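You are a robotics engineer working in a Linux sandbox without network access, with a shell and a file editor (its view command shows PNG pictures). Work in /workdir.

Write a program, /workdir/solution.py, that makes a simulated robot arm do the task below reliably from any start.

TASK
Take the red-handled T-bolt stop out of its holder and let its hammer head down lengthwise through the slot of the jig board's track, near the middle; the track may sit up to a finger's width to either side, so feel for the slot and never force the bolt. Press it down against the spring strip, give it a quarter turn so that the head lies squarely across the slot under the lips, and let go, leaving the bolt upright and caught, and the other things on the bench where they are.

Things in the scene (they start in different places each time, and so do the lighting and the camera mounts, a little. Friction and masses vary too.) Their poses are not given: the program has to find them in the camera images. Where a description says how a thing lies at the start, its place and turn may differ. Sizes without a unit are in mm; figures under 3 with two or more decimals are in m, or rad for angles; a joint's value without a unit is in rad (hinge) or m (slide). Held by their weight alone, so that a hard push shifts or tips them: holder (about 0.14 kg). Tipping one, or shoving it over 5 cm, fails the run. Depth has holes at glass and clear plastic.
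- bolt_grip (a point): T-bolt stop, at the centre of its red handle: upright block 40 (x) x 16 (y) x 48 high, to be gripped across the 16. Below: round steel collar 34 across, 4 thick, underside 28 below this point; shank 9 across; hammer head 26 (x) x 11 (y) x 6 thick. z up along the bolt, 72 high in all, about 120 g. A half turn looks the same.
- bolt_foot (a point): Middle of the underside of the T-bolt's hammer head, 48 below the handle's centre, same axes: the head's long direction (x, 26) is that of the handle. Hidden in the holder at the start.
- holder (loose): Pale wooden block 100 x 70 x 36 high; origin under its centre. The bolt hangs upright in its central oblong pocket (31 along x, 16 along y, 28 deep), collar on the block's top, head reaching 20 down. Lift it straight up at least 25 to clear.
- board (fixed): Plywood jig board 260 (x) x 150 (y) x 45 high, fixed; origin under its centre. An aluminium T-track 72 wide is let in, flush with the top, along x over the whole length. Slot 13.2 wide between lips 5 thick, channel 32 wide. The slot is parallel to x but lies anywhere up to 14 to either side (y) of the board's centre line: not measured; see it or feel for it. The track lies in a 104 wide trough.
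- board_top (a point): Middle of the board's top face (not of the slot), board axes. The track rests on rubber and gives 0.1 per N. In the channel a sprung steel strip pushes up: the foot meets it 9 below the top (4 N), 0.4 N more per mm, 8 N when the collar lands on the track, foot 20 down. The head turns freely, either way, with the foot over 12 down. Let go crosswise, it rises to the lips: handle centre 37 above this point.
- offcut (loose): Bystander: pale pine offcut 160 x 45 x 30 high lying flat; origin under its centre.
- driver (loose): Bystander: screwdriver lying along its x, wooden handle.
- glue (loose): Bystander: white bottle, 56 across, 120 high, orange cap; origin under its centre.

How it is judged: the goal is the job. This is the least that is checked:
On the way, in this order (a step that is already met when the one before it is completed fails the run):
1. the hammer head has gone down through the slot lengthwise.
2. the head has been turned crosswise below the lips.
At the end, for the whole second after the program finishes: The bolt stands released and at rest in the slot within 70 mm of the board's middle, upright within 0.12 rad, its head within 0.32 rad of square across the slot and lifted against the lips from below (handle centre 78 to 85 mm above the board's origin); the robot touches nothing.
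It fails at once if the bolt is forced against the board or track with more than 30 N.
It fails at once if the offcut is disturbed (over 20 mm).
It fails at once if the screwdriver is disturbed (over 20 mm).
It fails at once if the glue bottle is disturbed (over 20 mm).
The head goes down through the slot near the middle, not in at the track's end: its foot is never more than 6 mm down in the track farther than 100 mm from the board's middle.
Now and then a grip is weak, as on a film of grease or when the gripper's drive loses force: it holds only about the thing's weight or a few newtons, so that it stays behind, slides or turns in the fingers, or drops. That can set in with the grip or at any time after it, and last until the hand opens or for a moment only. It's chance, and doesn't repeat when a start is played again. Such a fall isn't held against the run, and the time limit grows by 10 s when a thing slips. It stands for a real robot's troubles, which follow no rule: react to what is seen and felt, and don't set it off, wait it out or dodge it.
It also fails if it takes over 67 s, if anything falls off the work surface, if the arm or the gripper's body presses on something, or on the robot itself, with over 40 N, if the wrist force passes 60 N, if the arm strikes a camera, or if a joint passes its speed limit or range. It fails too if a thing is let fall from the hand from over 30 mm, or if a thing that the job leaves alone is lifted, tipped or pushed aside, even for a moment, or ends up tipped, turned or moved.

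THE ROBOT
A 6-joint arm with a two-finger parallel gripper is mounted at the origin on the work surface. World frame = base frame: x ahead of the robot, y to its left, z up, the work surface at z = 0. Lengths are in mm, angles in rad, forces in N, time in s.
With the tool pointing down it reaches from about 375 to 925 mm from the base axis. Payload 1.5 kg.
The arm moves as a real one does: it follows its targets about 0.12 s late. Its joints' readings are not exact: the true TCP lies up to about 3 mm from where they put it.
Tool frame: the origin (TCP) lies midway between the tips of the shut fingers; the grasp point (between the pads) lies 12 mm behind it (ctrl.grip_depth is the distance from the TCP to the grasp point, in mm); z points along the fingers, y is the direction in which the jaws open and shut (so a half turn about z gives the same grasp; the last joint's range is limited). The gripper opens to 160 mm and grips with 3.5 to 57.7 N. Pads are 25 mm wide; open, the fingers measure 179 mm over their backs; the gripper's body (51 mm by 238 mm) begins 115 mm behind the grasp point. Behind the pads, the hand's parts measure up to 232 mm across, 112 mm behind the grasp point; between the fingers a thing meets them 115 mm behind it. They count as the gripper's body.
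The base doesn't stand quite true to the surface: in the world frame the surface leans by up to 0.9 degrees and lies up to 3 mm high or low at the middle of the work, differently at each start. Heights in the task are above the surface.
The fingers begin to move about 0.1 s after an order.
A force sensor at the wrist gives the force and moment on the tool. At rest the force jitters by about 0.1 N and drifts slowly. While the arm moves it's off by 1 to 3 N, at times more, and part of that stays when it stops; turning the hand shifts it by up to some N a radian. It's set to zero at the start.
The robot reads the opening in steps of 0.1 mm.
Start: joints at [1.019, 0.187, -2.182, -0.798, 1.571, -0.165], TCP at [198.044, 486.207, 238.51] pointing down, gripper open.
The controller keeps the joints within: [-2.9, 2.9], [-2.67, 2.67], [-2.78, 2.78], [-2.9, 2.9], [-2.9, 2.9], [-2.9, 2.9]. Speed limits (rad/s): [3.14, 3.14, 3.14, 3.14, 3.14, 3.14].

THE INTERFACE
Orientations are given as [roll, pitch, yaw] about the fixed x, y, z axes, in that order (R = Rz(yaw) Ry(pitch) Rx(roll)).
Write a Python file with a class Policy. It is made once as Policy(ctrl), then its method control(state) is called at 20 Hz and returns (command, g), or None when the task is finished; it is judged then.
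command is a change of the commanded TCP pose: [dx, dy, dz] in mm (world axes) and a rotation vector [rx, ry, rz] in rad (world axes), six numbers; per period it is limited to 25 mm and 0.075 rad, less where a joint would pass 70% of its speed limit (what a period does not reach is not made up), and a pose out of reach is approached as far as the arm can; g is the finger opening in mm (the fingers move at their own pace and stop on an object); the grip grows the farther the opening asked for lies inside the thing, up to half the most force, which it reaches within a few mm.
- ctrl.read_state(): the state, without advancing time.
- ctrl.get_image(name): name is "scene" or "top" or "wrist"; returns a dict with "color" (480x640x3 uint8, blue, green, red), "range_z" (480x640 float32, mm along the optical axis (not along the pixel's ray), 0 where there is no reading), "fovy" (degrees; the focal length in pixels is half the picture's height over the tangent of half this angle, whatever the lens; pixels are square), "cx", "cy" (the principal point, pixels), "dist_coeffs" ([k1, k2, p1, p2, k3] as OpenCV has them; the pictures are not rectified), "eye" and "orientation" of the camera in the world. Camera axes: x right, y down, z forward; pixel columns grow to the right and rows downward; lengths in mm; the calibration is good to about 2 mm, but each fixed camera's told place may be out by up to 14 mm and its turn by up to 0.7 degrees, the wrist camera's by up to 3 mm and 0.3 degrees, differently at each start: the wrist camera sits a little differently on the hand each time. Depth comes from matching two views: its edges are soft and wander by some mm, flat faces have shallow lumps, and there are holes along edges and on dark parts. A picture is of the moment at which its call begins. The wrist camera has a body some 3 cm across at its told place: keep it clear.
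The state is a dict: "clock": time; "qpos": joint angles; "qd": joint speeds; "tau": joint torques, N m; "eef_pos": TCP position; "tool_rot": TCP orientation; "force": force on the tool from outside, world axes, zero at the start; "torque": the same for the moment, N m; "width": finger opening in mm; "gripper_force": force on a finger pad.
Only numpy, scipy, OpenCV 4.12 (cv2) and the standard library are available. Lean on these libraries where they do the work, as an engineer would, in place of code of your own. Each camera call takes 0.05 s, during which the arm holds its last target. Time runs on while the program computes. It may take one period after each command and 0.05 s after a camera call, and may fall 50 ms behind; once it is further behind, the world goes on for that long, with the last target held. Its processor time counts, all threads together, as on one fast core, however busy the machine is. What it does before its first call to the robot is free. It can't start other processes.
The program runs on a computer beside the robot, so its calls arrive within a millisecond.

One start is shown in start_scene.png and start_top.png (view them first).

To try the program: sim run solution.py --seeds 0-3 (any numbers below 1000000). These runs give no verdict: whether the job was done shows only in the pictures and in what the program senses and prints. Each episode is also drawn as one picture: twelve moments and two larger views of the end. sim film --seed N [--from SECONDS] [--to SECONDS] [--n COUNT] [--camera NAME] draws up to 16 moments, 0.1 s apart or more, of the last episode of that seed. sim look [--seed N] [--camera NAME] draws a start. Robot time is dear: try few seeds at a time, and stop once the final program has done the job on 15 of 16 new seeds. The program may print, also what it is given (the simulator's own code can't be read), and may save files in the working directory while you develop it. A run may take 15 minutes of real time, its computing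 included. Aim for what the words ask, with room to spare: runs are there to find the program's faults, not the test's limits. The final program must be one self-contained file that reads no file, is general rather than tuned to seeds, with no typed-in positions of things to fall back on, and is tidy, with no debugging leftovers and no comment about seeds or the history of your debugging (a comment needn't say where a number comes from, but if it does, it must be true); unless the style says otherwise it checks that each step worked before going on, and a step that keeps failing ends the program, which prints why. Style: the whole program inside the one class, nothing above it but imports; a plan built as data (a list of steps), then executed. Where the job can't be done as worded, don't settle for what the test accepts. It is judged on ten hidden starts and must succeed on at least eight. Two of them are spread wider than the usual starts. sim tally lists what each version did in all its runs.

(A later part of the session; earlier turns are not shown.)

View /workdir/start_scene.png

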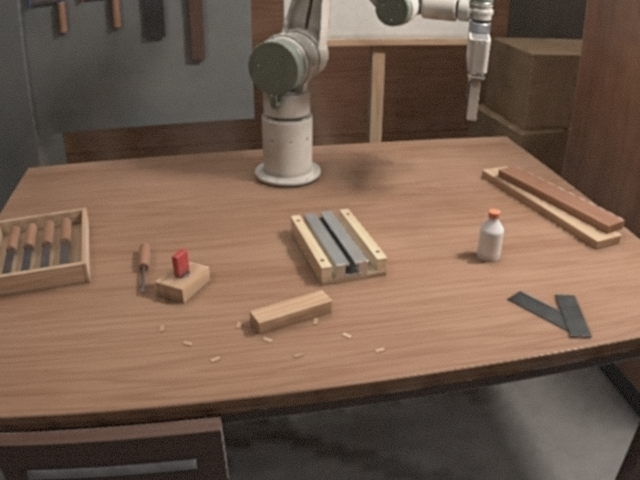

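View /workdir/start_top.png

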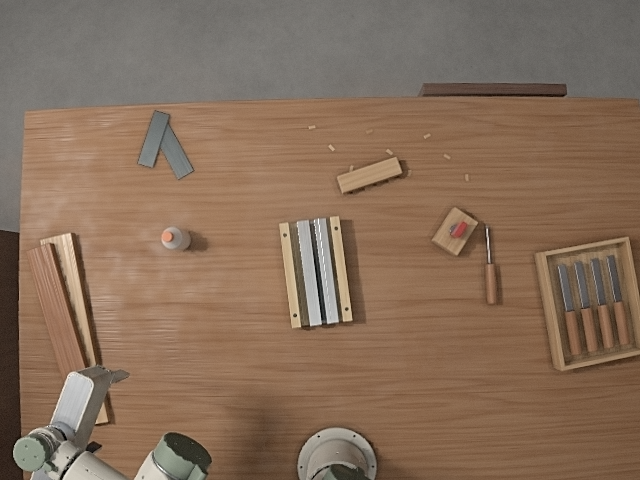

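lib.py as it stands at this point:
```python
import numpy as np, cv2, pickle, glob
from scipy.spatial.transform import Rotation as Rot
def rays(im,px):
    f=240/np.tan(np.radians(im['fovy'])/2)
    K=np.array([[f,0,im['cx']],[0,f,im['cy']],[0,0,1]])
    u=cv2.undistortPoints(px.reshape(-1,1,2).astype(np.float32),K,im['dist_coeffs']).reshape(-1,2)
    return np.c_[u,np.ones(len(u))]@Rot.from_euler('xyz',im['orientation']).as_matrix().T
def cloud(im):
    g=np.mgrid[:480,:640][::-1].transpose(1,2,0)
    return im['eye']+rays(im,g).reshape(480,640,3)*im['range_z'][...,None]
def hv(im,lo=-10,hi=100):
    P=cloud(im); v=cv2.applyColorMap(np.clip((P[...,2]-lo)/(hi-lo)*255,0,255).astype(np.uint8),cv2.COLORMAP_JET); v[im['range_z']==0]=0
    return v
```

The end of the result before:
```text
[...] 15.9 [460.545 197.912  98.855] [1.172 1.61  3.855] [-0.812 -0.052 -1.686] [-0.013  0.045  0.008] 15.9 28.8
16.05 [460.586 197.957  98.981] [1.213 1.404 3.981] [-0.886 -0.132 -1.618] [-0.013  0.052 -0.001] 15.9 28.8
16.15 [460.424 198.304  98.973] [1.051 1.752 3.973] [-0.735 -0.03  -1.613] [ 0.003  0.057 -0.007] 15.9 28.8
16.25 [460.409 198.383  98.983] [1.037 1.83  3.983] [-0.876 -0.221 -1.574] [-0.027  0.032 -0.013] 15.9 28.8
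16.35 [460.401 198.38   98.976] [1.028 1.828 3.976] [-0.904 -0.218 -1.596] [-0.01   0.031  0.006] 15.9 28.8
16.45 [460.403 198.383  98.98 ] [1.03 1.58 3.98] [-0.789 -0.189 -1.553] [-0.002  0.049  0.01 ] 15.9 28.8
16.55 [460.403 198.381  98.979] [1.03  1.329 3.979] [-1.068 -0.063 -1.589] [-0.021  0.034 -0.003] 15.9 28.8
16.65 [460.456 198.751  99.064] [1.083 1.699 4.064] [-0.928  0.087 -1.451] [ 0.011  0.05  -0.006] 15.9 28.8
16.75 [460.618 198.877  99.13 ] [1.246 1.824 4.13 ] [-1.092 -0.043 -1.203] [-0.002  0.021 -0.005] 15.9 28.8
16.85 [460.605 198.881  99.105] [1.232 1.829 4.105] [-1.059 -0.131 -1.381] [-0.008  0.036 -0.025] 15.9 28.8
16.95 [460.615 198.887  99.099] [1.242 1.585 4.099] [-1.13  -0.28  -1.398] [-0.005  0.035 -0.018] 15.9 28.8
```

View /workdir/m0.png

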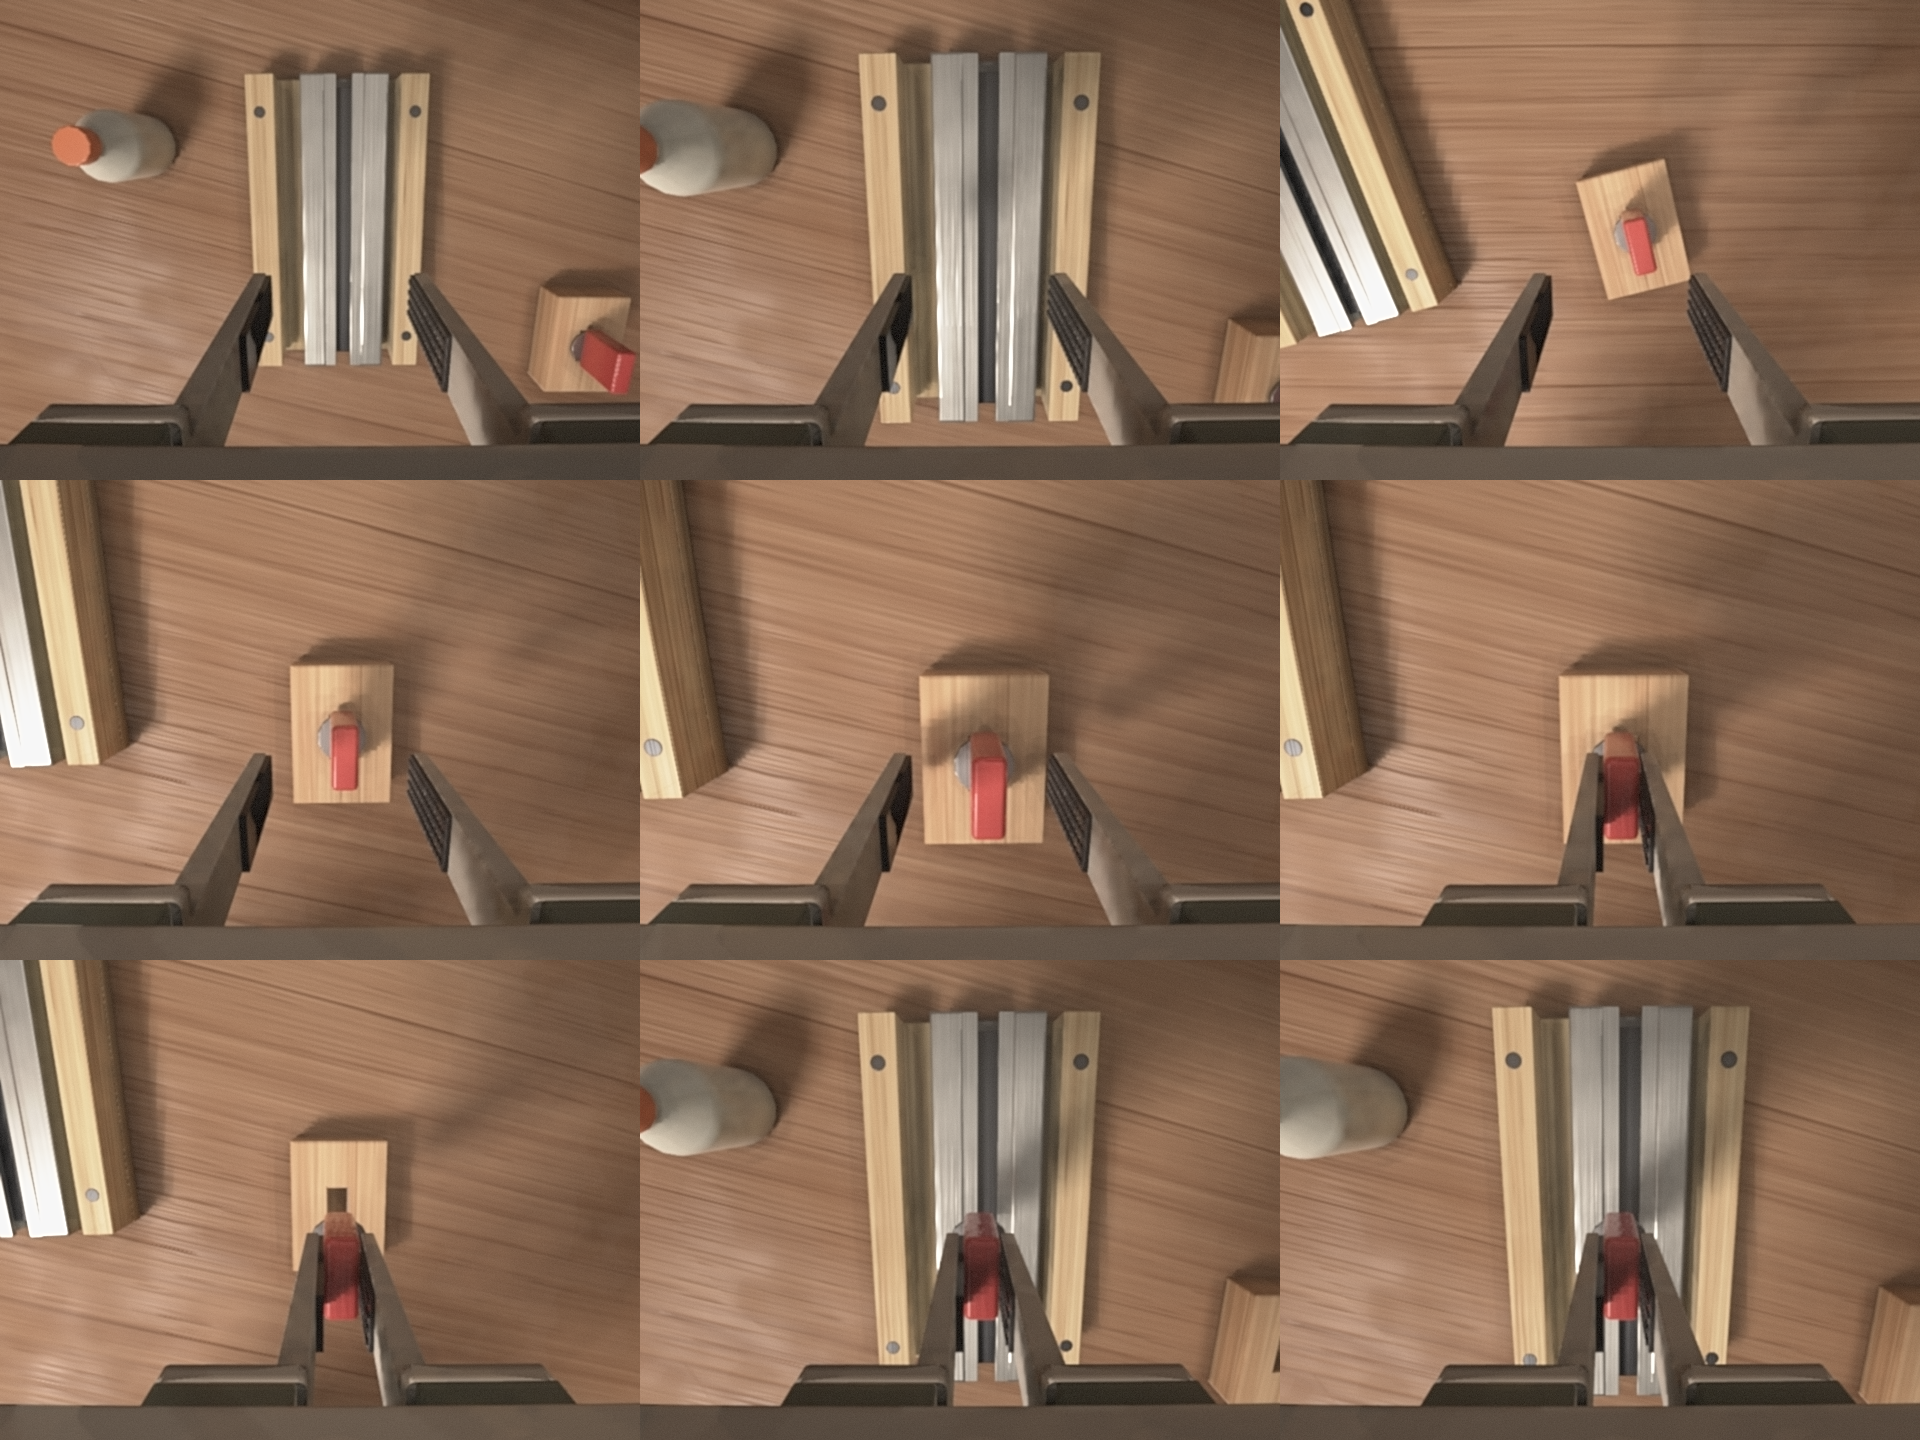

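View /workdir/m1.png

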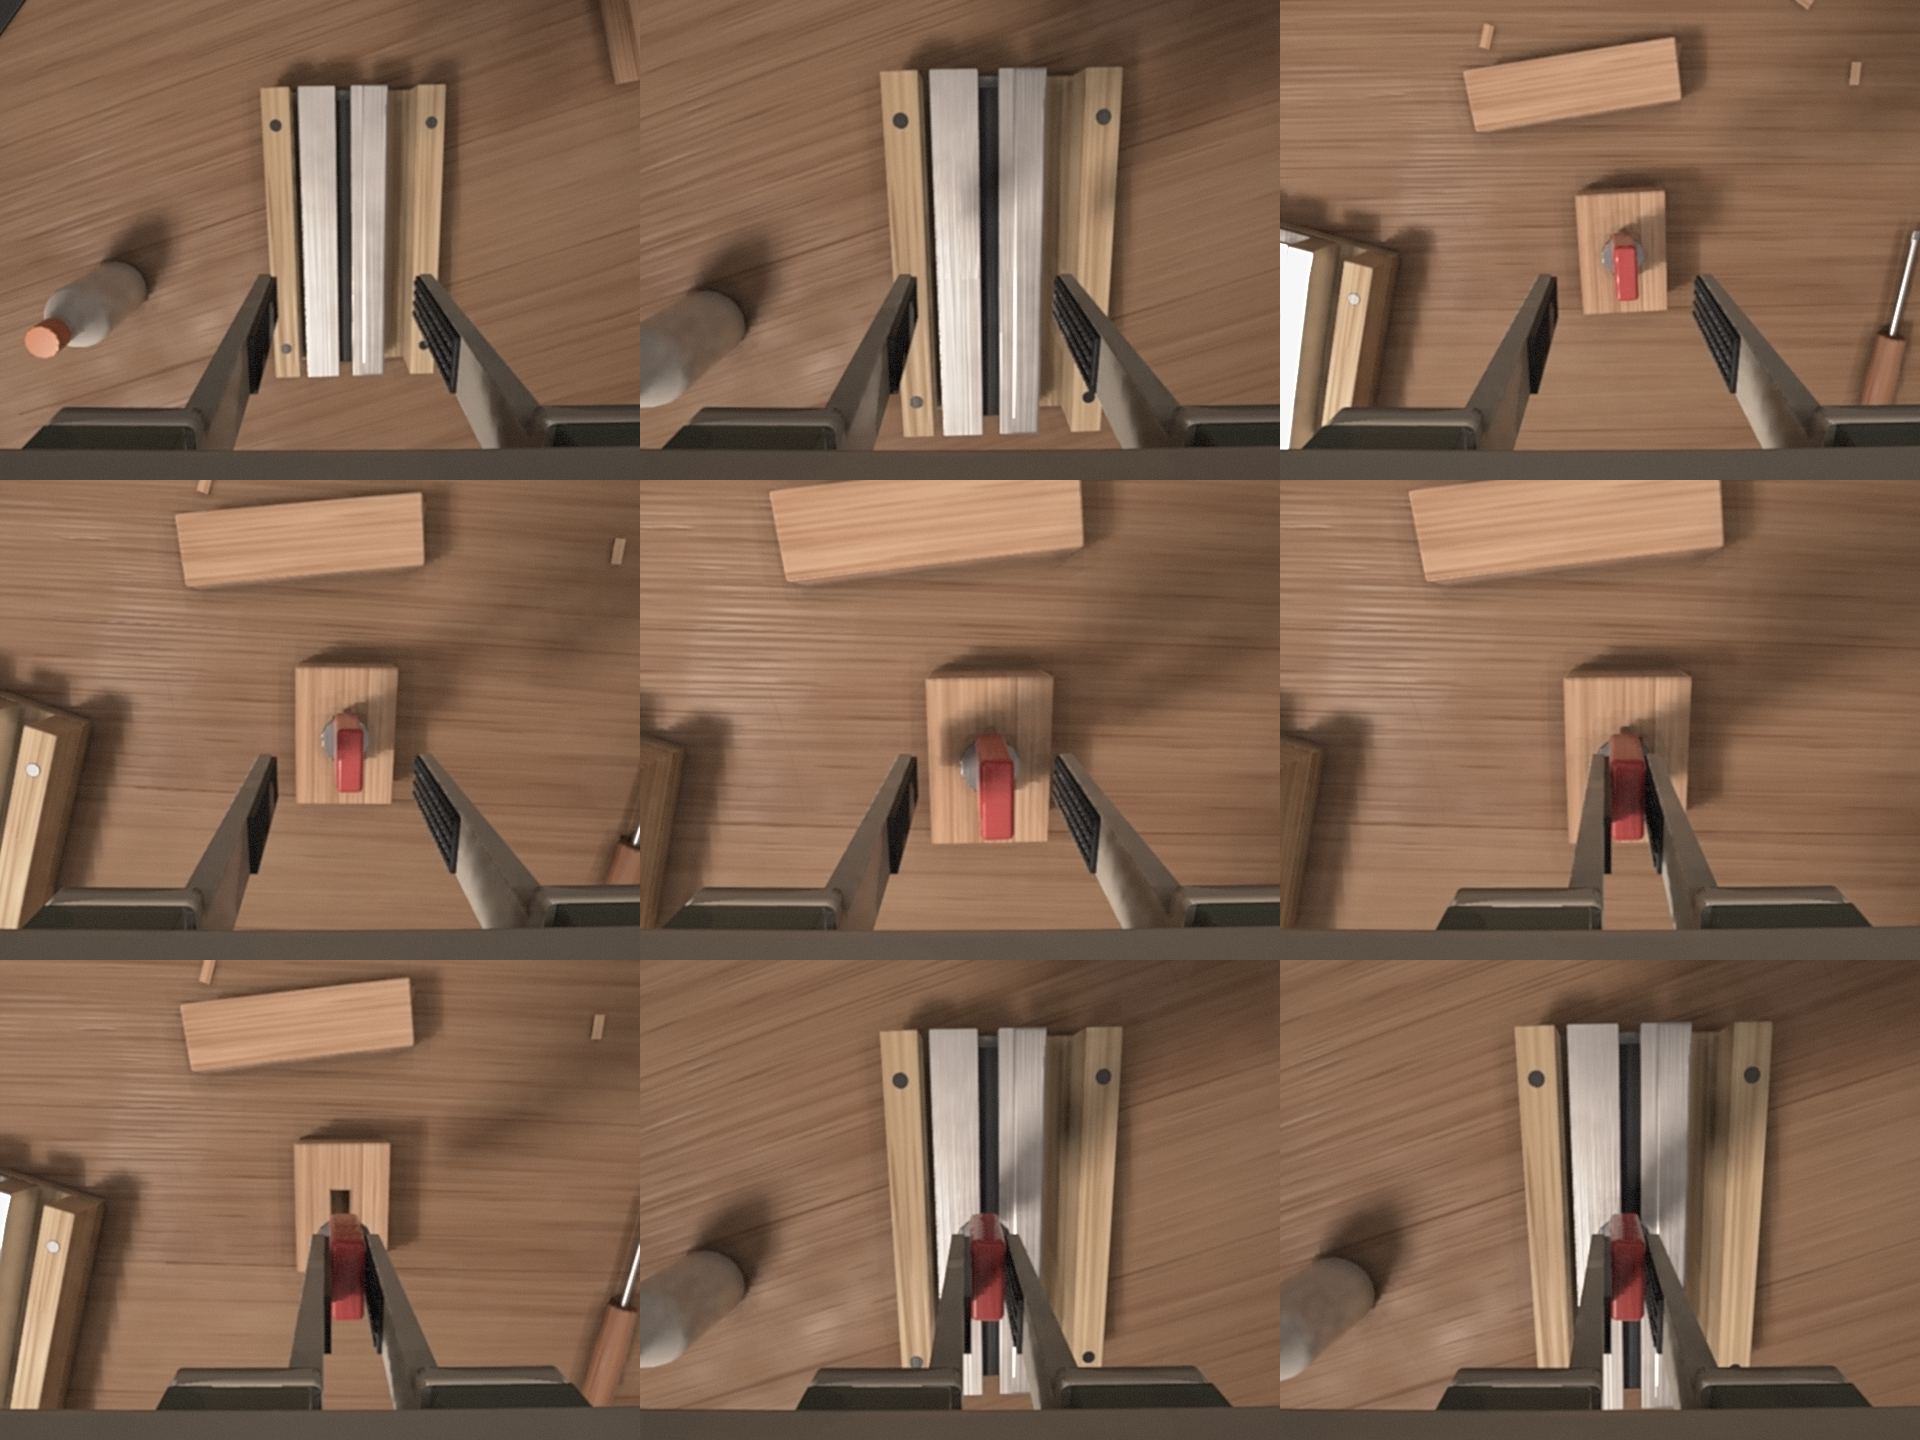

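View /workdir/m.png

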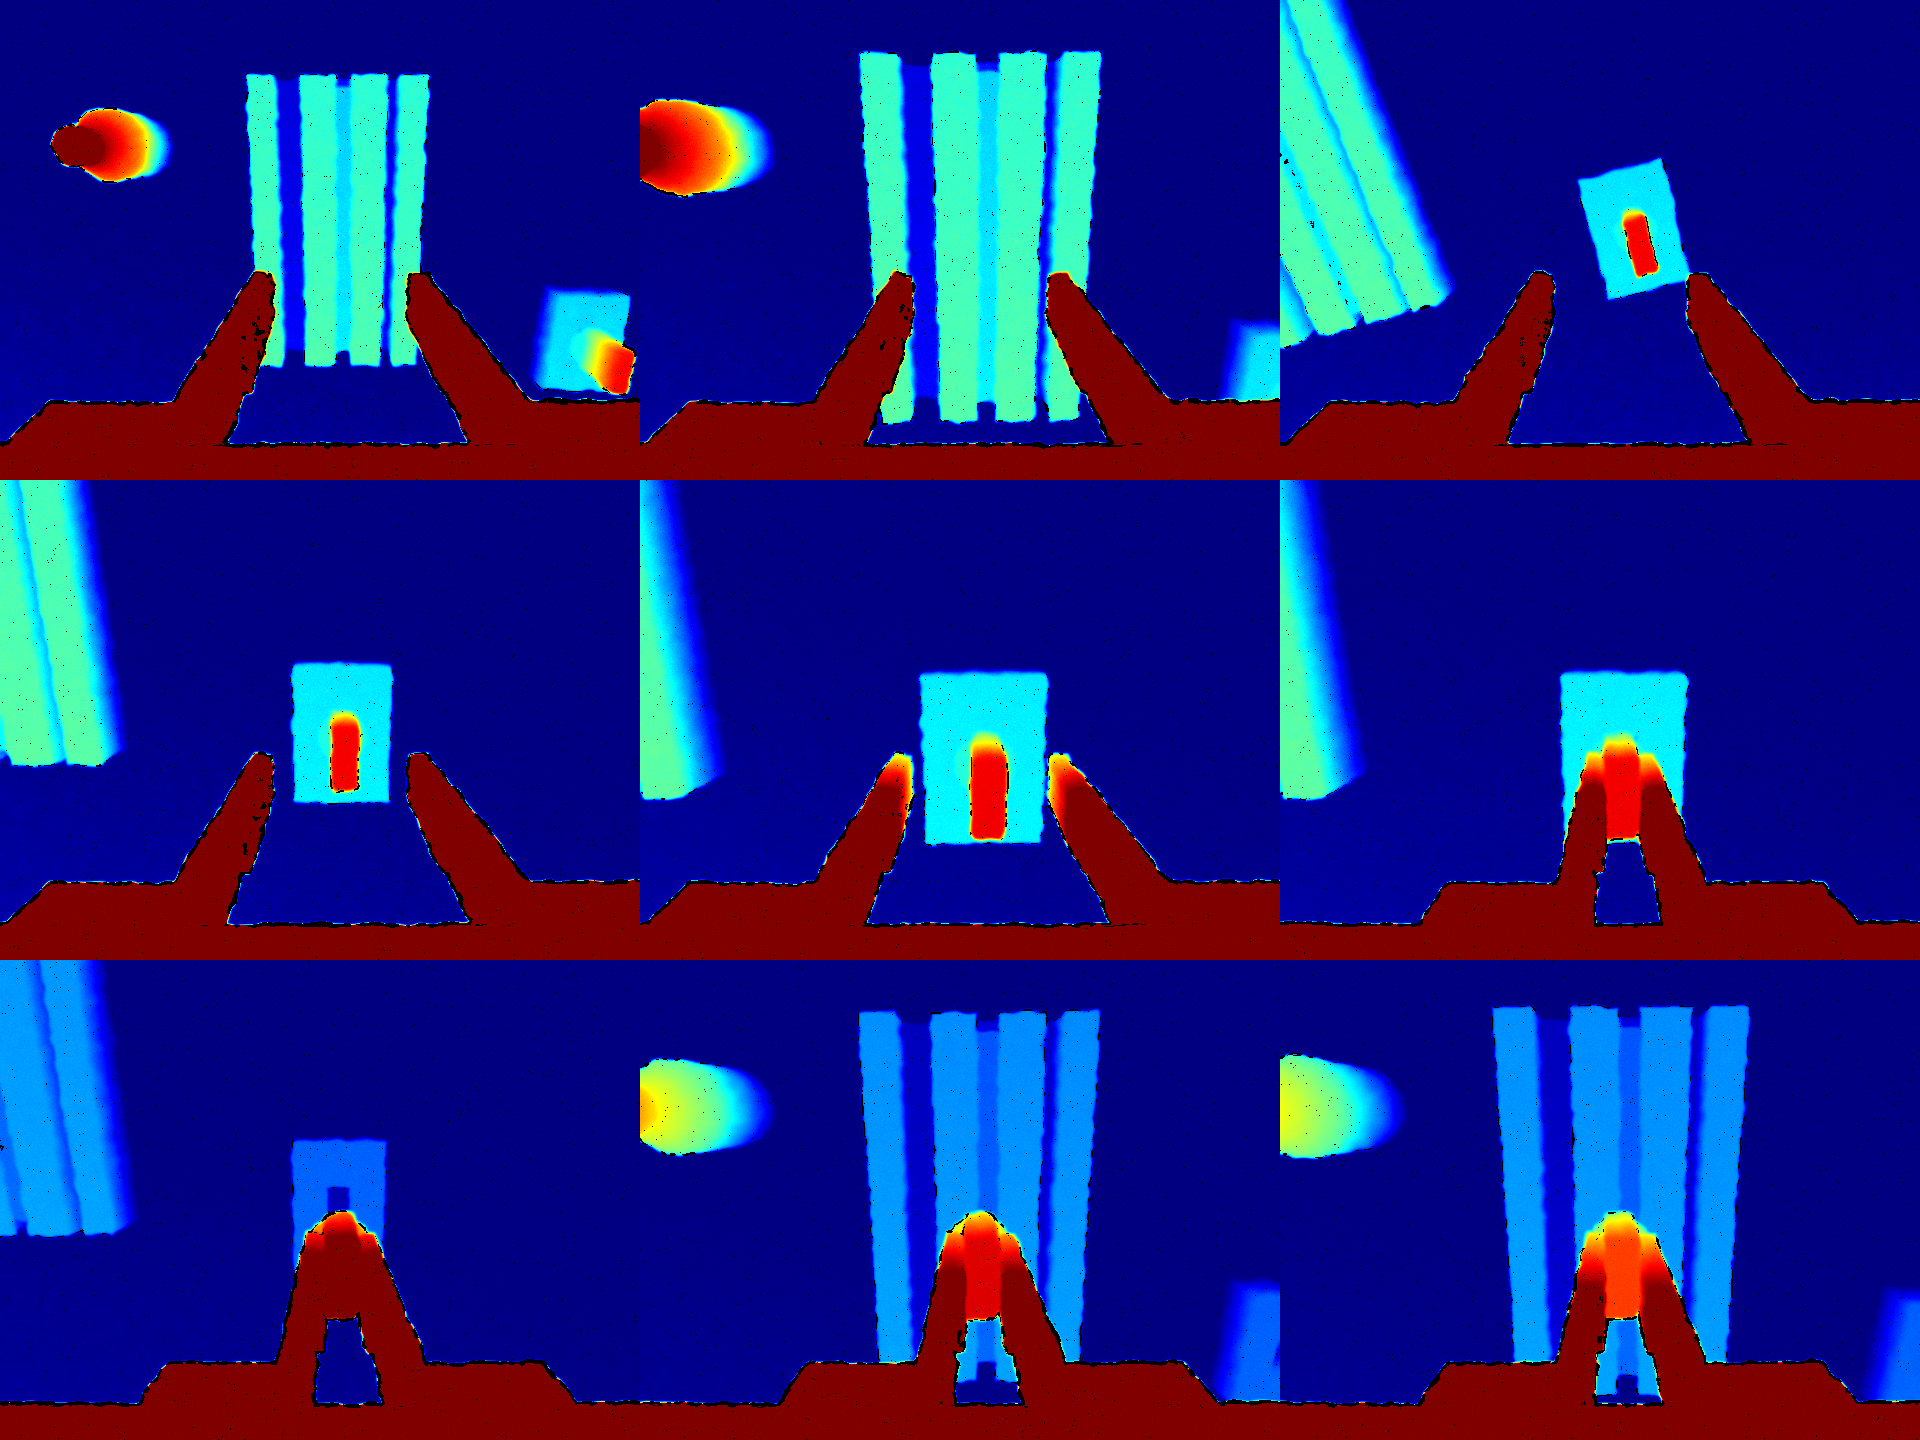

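```bash
cd /workdir; cat > a.py <<'E'
from lib import *
np.set_printoptions(precision=3,suppress=True,linewidth=200)
def tool(im,st):
    R=Rot.from_euler('xyz',st['tool_rot']).as_matrix()
    return (cloud(im)-st['eef_pos'])@R
def plot(P,c,a,b):
    o=np.full((600,600,3),255,np.uint8)
    u=(P[:,a]*4+300).astype(int);v=(P[:,b]*4+480).astype(int);k=(u>=0)&(u<600)&(v>=0)&(v<600)
    o[v[k],u[k]]=c[k]; o[480,:]=0;o[:,300]=0;o[:,350]=(0,200,0);return o
rows=[]
for x in sorted(glob.glob('d/r_*')):
    log,ims=pickle.load(open(x,'rb'));r=[]
    for k in ('b1','l'):
        im=ims[k];P=tool(im,im['st']);m=(im['range_z']>0)&(P[...,2]<30)
        r+=[plot(P[m],im['color'][m],0,2),plot(P[m],im['color'][m],1,2)]
    rows.append(np.hstack(r))
    for k in ('b1','h2','l','s2'):
        im=ims[k];P=tool(im,im['st']);m=(im['range_z']>0)&(P[...,2]<-15)&(P[...,2]>-60)&(abs(P[...,1])>9)
        print(k,[ (np.percentile(P[m&(P[...,1]*s>0)][:,0],[50,70,90]),np.percentile(abs(P[m&(P[...,1]*s>0)][:,1]),[5,95])) for s in (1,-1)], Rot.from_euler('xyz',im['st']['tool_rot']).inv().apply(im['eye']-im['st']['eef_pos']))
cv2.imwrite('m.png',np.vstack(rows))
for x in sorted(glob.glob('d/s_*')):
    d=pickle.load(open(x,'rb'));im=d['wrist'];P=tool(im,d['st']);m=(im['range_z']>0)&(P[...,2]<-15)&(P[...,2]>-60)
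    print([ (np.percentile(P[m&(P[...,1]*s>0)][:,0],[50,70,90]),np.percentile(abs(P[m&(P[...,1]*s>0)][:,1]),[5,95])) for s in (1,-1)])
log=sum([pickle.load(open(x,'rb'))[0] for x in glob.glob('d/r_*')],[])
for l in log[::40]: print(l['qpos'],l['eef_pos'],l['tool_rot'])
E
python3 a.py
```

View /workdir/m.png

View /workdir/pics/film_6_0.png

```text
b1 [(array([ 5.625,  9.1  , 10.159]), array([32.895, 43.42 ])), (array([ 8.449,  9.414, 10.07 ]), array([36.545, 49.661]))] [  77.078   -7.993 -198.345]
h2 [(array([ 6.106,  9.103, 10.058]), array([32.813, 44.981])), (array([8.123, 9.422, 9.99 ]), array([36.438, 49.957]))] [  77.08    -7.992 -198.347]
l [(array([9.478, 9.706, 9.961]), array([ 9.365, 22.267])), (array([ 9.731, 10.116, 10.626]), array([ 9.191, 20.586]))] [  77.08    -7.989 -198.348]
s2 [(array([ 9.595,  9.869, 10.184]), array([ 9.329, 20.283])), (array([ 9.86 , 10.203, 10.63 ]), array([ 9.198, 20.431]))] [  77.08    -7.992 -198.348]
b1 [(array([4.758, 9.214, 9.981]), array([35.336, 46.084])), (array([ 9.157,  9.971, 10.475]), array([33.329, 45.461]))] [  77.079   -7.99  -198.348]
h2 [(array([ 5.336,  9.087, 10.011]), array([35.338, 47.235])), (array([ 9.07 ,  9.84 , 10.389]), array([33.33, 47.06]))] [  77.08    -7.991 -198.346]
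l [(array([ 9.646, 10.019, 10.489]), array([ 9.324, 24.683])), (array([10.159, 10.402, 10.732]), array([ 9.366, 20.074]))] [  77.081   -7.993 -198.346]
s2 [(array([ 9.696, 10.051, 10.526]), array([ 9.255, 22.337])), (array([ 9.928, 10.179, 10.481]), array([ 9.324, 19.788]))] [  77.079   -7.991 -198.344]
[(array([ 3.226,  8.626, 10.916]), array([79.857, 89.5  ])), (array([ 3.44 ,  9.157, 10.906]), array([79.442, 92.027]))]
[(array([1.046, 6.428, 8.941]), array([80.063, 92.058])), (array([1.83 , 7.784, 9.294]), array([78.686, 89.814]))]
[(array([ 1.855,  7.339, 10.199]), array([77.899, 87.981])), (array([3.168, 8.711, 9.811]), array([81.465, 93.814]))]
[(array([ 1.915,  7.575, 10.186]), array([80.165, 91.933])), (array([3.147, 8.495, 9.762]), array([78.005, 91.257]))]
[ 1.019  0.187 -2.19  -0.792  1.571 -0.165] [194.972 481.267 233.734] [-3.139  0.014  1.184]
[ 0.161  0.267 -2.284 -0.991  1.562  0.46 ] [486.265 163.919 194.754] [ 3.139 -0.013 -0.299]
[ 0.159  0.503 -2.35  -1.294  1.563  0.462] [487.731 163.208 114.963] [ 3.139 -0.014 -0.304]
[-0.382  0.523 -2.031 -0.995  1.572 -0.37 ] [ 593.149 -145.146  152.862] [ 3.139 -0.011 -0.012]
[-0.395  0.606 -2.066 -1.115  1.575 -0.461] [ 588.263 -150.85   115.012] [ 3.139 -0.014  0.065]
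[-0.396  0.746 -2.076 -1.265  1.573 -0.435] [ 587.723 -151.362   59.034] [ 3.138 -0.014  0.04 ]
[-0.396  0.559 -2.059 -1.059  1.574 -0.435] [ 586.85 -150.68  134.03] [ 3.14  -0.012  0.04 ]
[ 0.158  0.503 -2.35  -1.294  1.562  0.462] [488.157 163.098 115.502] [ 3.14  -0.015 -0.303]
[ 0.16   0.552 -2.356 -1.349  1.562  0.463] [487.382 163.77   99.741] [ 3.139 -0.014 -0.303]
[ 0.16   0.552 -2.356 -1.349  1.562  0.463] [487.529 163.739  99.744] [ 3.139 -0.014 -0.303]
[ 0.332  0.201 -2.353 -0.992  1.568 -0.064] [423.84  236.791 200.298] [ 3.138 -0.009  0.396]
[ 0.233  0.494 -2.388 -1.321  1.569 -0.037] [460.672 197.777 113.544] [ 3.14  -0.009  0.27 ]
[-0.1    0.266 -2.567 -1.274  1.57  -0.205] [428.038  43.725 154.242] [ 3.139 -0.011  0.105]
[-0.366  0.434 -2.632 -1.503  1.575 -0.603] [414.618 -65.113 114.352] [ 3.141 -0.009  0.237]
[-0.369  0.722 -2.65  -1.812  1.576 -0.617] [415.043 -66.398  57.059] [ 3.139 -0.011  0.248]
[-0.369  0.466 -2.642 -1.546  1.576 -0.617] [413.331 -65.662 108.222] [ 3.14  -0.01   0.248]
[ 0.167  0.47  -2.445 -1.354  1.572 -0.105] [454.007 164.145 116.008] [ 3.141 -0.01   0.272]
[ 0.234  0.545 -2.396 -1.382  1.569 -0.037] [460.586 197.957  98.981] [ 3.14  -0.011  0.271]
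[ 0.236  0.545 -2.395 -1.38   1.569 -0.035] [460.766 199.225  99.171] [ 3.14  -0.011  0.271]
```

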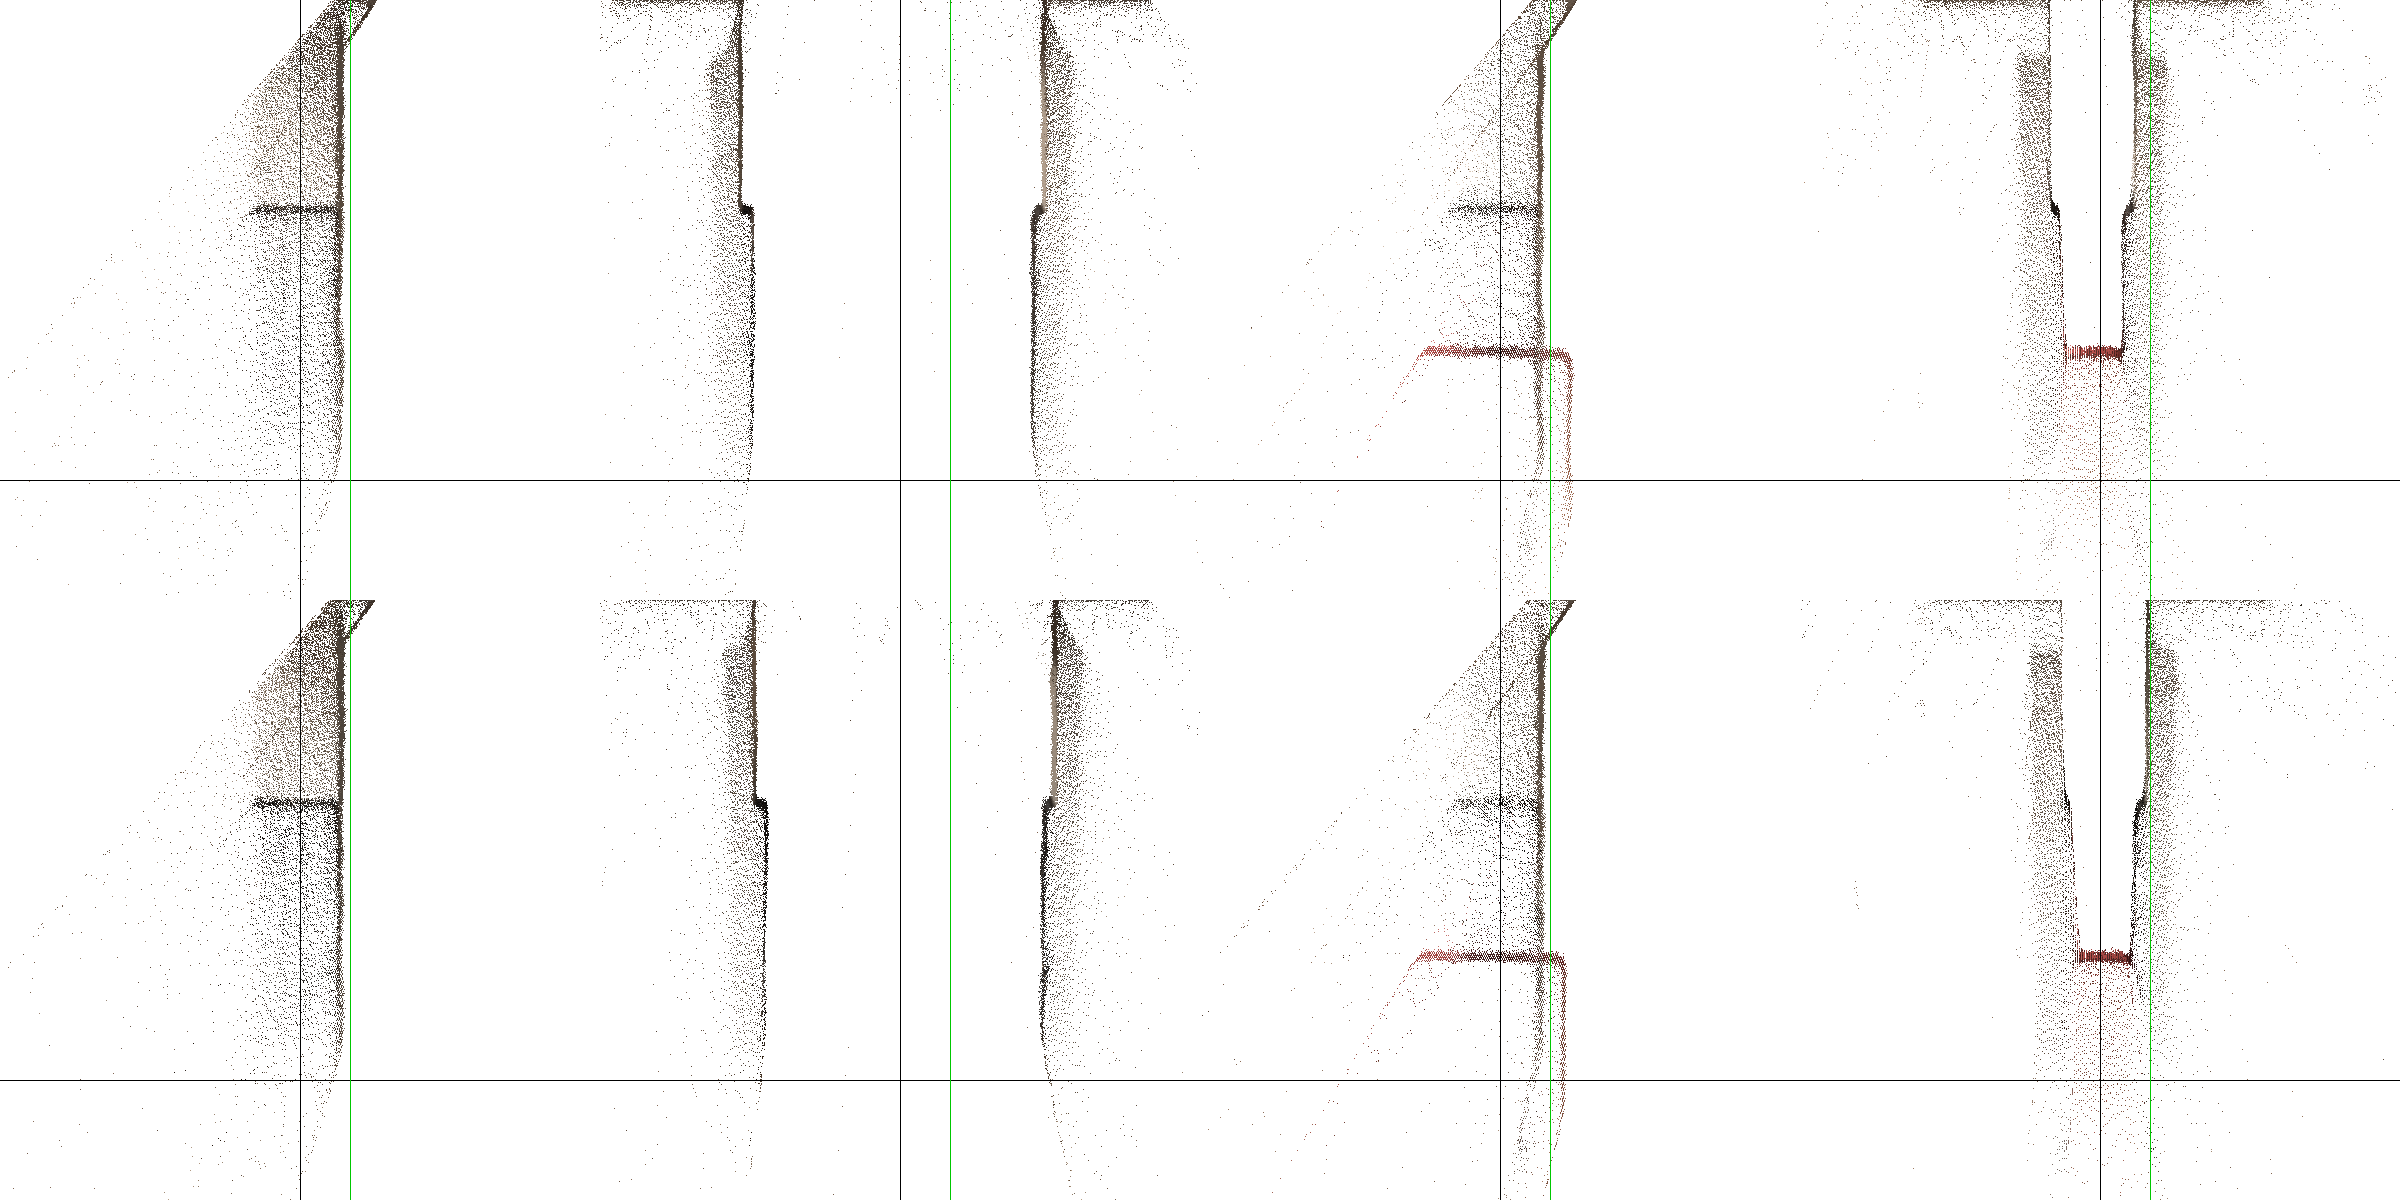

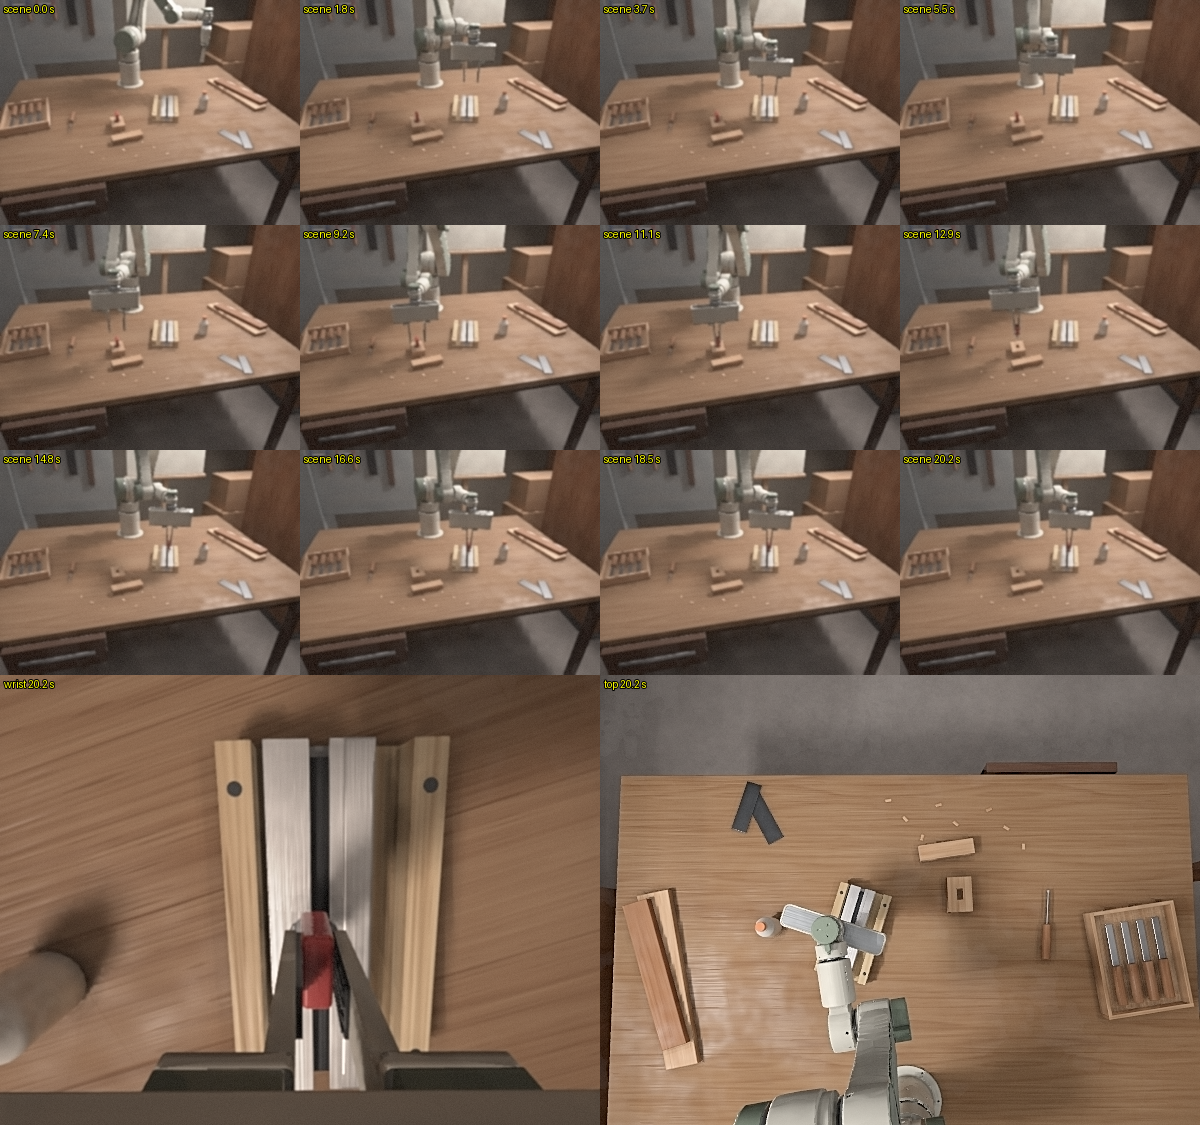

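```bash
cd /workdir; cat > a.py <<'E'
from lib import *
from scipy.optimize import least_squares
np.set_printoptions(precision=3,suppress=True,linewidth=200)
log=sum([pickle.load(open(x,'rb'))[0] for x in glob.glob('d/r_*')],[])
q=np.array([l['qpos'] for l in log]);p=np.array([l['eef_pos'] for l in log]);z=Rot.from_euler('xyz',[l['tool_rot'] for l in log]).as_matrix()[:,:,2]
def fk(a):
    d1,a2,a3,d4,d5,d6=a
    t2=q[:,1];t3=q[:,1]-q[:,2];t4=t3+q[:,3]
    r=a2*np.sin(t2)+a3*np.sin(t3)+d5*np.sin(t4);h=d1+a2*np.cos(t2)+a3*np.cos(t3)+d5*np.cos(t4)
    return np.c_[r*np.cos(q[:,0])-d4*np.sin(q[:,0]),r*np.sin(q[:,0])+d4*np.cos(q[:,0]),h]+d6*z
r=least_squares(lambda a:(fk(a)-p).ravel(),[150,400,400,100,100,300]);print(r.x,abs(r.fun).max())
ims=[cv2.imread(f'pics/look_{i}.png') for i in range(1,7)]
for x in sorted(glob.glob('d/r_*')):
    i=pickle.load(open(x,'rb'))[1]; ims+=[i[k]['color'] for k in ('b1','h2','s2')]
o=[]
for im in ims:
    h=cv2.cvtColor(im,cv2.COLOR_BGR2HSV_FULL).astype(int); hue=((h[...,0]+128)%256-128)*360/256
    m=(hue<9)&(hue>-25)&(h[...,1]>95)&(h[...,2]>45)
    n,l,s,_=cv2.connectedComponentsWithStats(m.astype(np.uint8)); k=1+np.argmax(s[1:,4])
    print(sorted(s[1:,4])[::-1][:4],np.percentile(hue[l==k],[5,50,95]),np.percentile(h[l==k][:,1],[5,50,95]))
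    v=im.copy();v[m]=(0,255,0);o.append(v)
cv2.imwrite('m.png',np.vstack([np.hstack(o[i:i+3]) for i in (0,6,9)]))
E
python3 a.py
```

View /workdir/m.png

```text
[339.56 420.47 333.94  86.33 206.47 275.17] 4.547473508864641e-13
[np.int32(88)] [1.406 2.812 8.438] [123.75 140.   146.65]
[np.int32(97)] [1.125 2.812 8.438] [ 99.8 141.  148. ]
[np.int32(121)] [1.406 4.219 8.438] [103. 143. 154.]
[np.int32(108)] [1.406 3.516 8.438] [103.35 141.   148.  ]
[np.int32(116)] [1.406 4.219 8.438] [102.75 143.5  154.  ]
[np.int32(91)] [2.812 4.219 8.438] [105.5 130.  135. ]
[np.int32(2014)] [2.812 5.625 8.438] [122. 156. 165.]
[np.int32(1543)] [2.812 4.219 8.438] [117. 145. 152.]
[np.int32(3032), np.int32(1)] [2.812 5.625 7.031] [104. 133. 153.]
Traceback (most recent call last):
  File "/workdir/a.py", line 19, in <module>
    n,l,s,_=cv2.connectedComponentsWithStats(m.astype(np.uint8)); k=1+np.argmax(s[1:,4])
                                                                      ~~~~~~~~~^^^^^^^^^
ValueError: attempt to get argmax of an empty sequence
```

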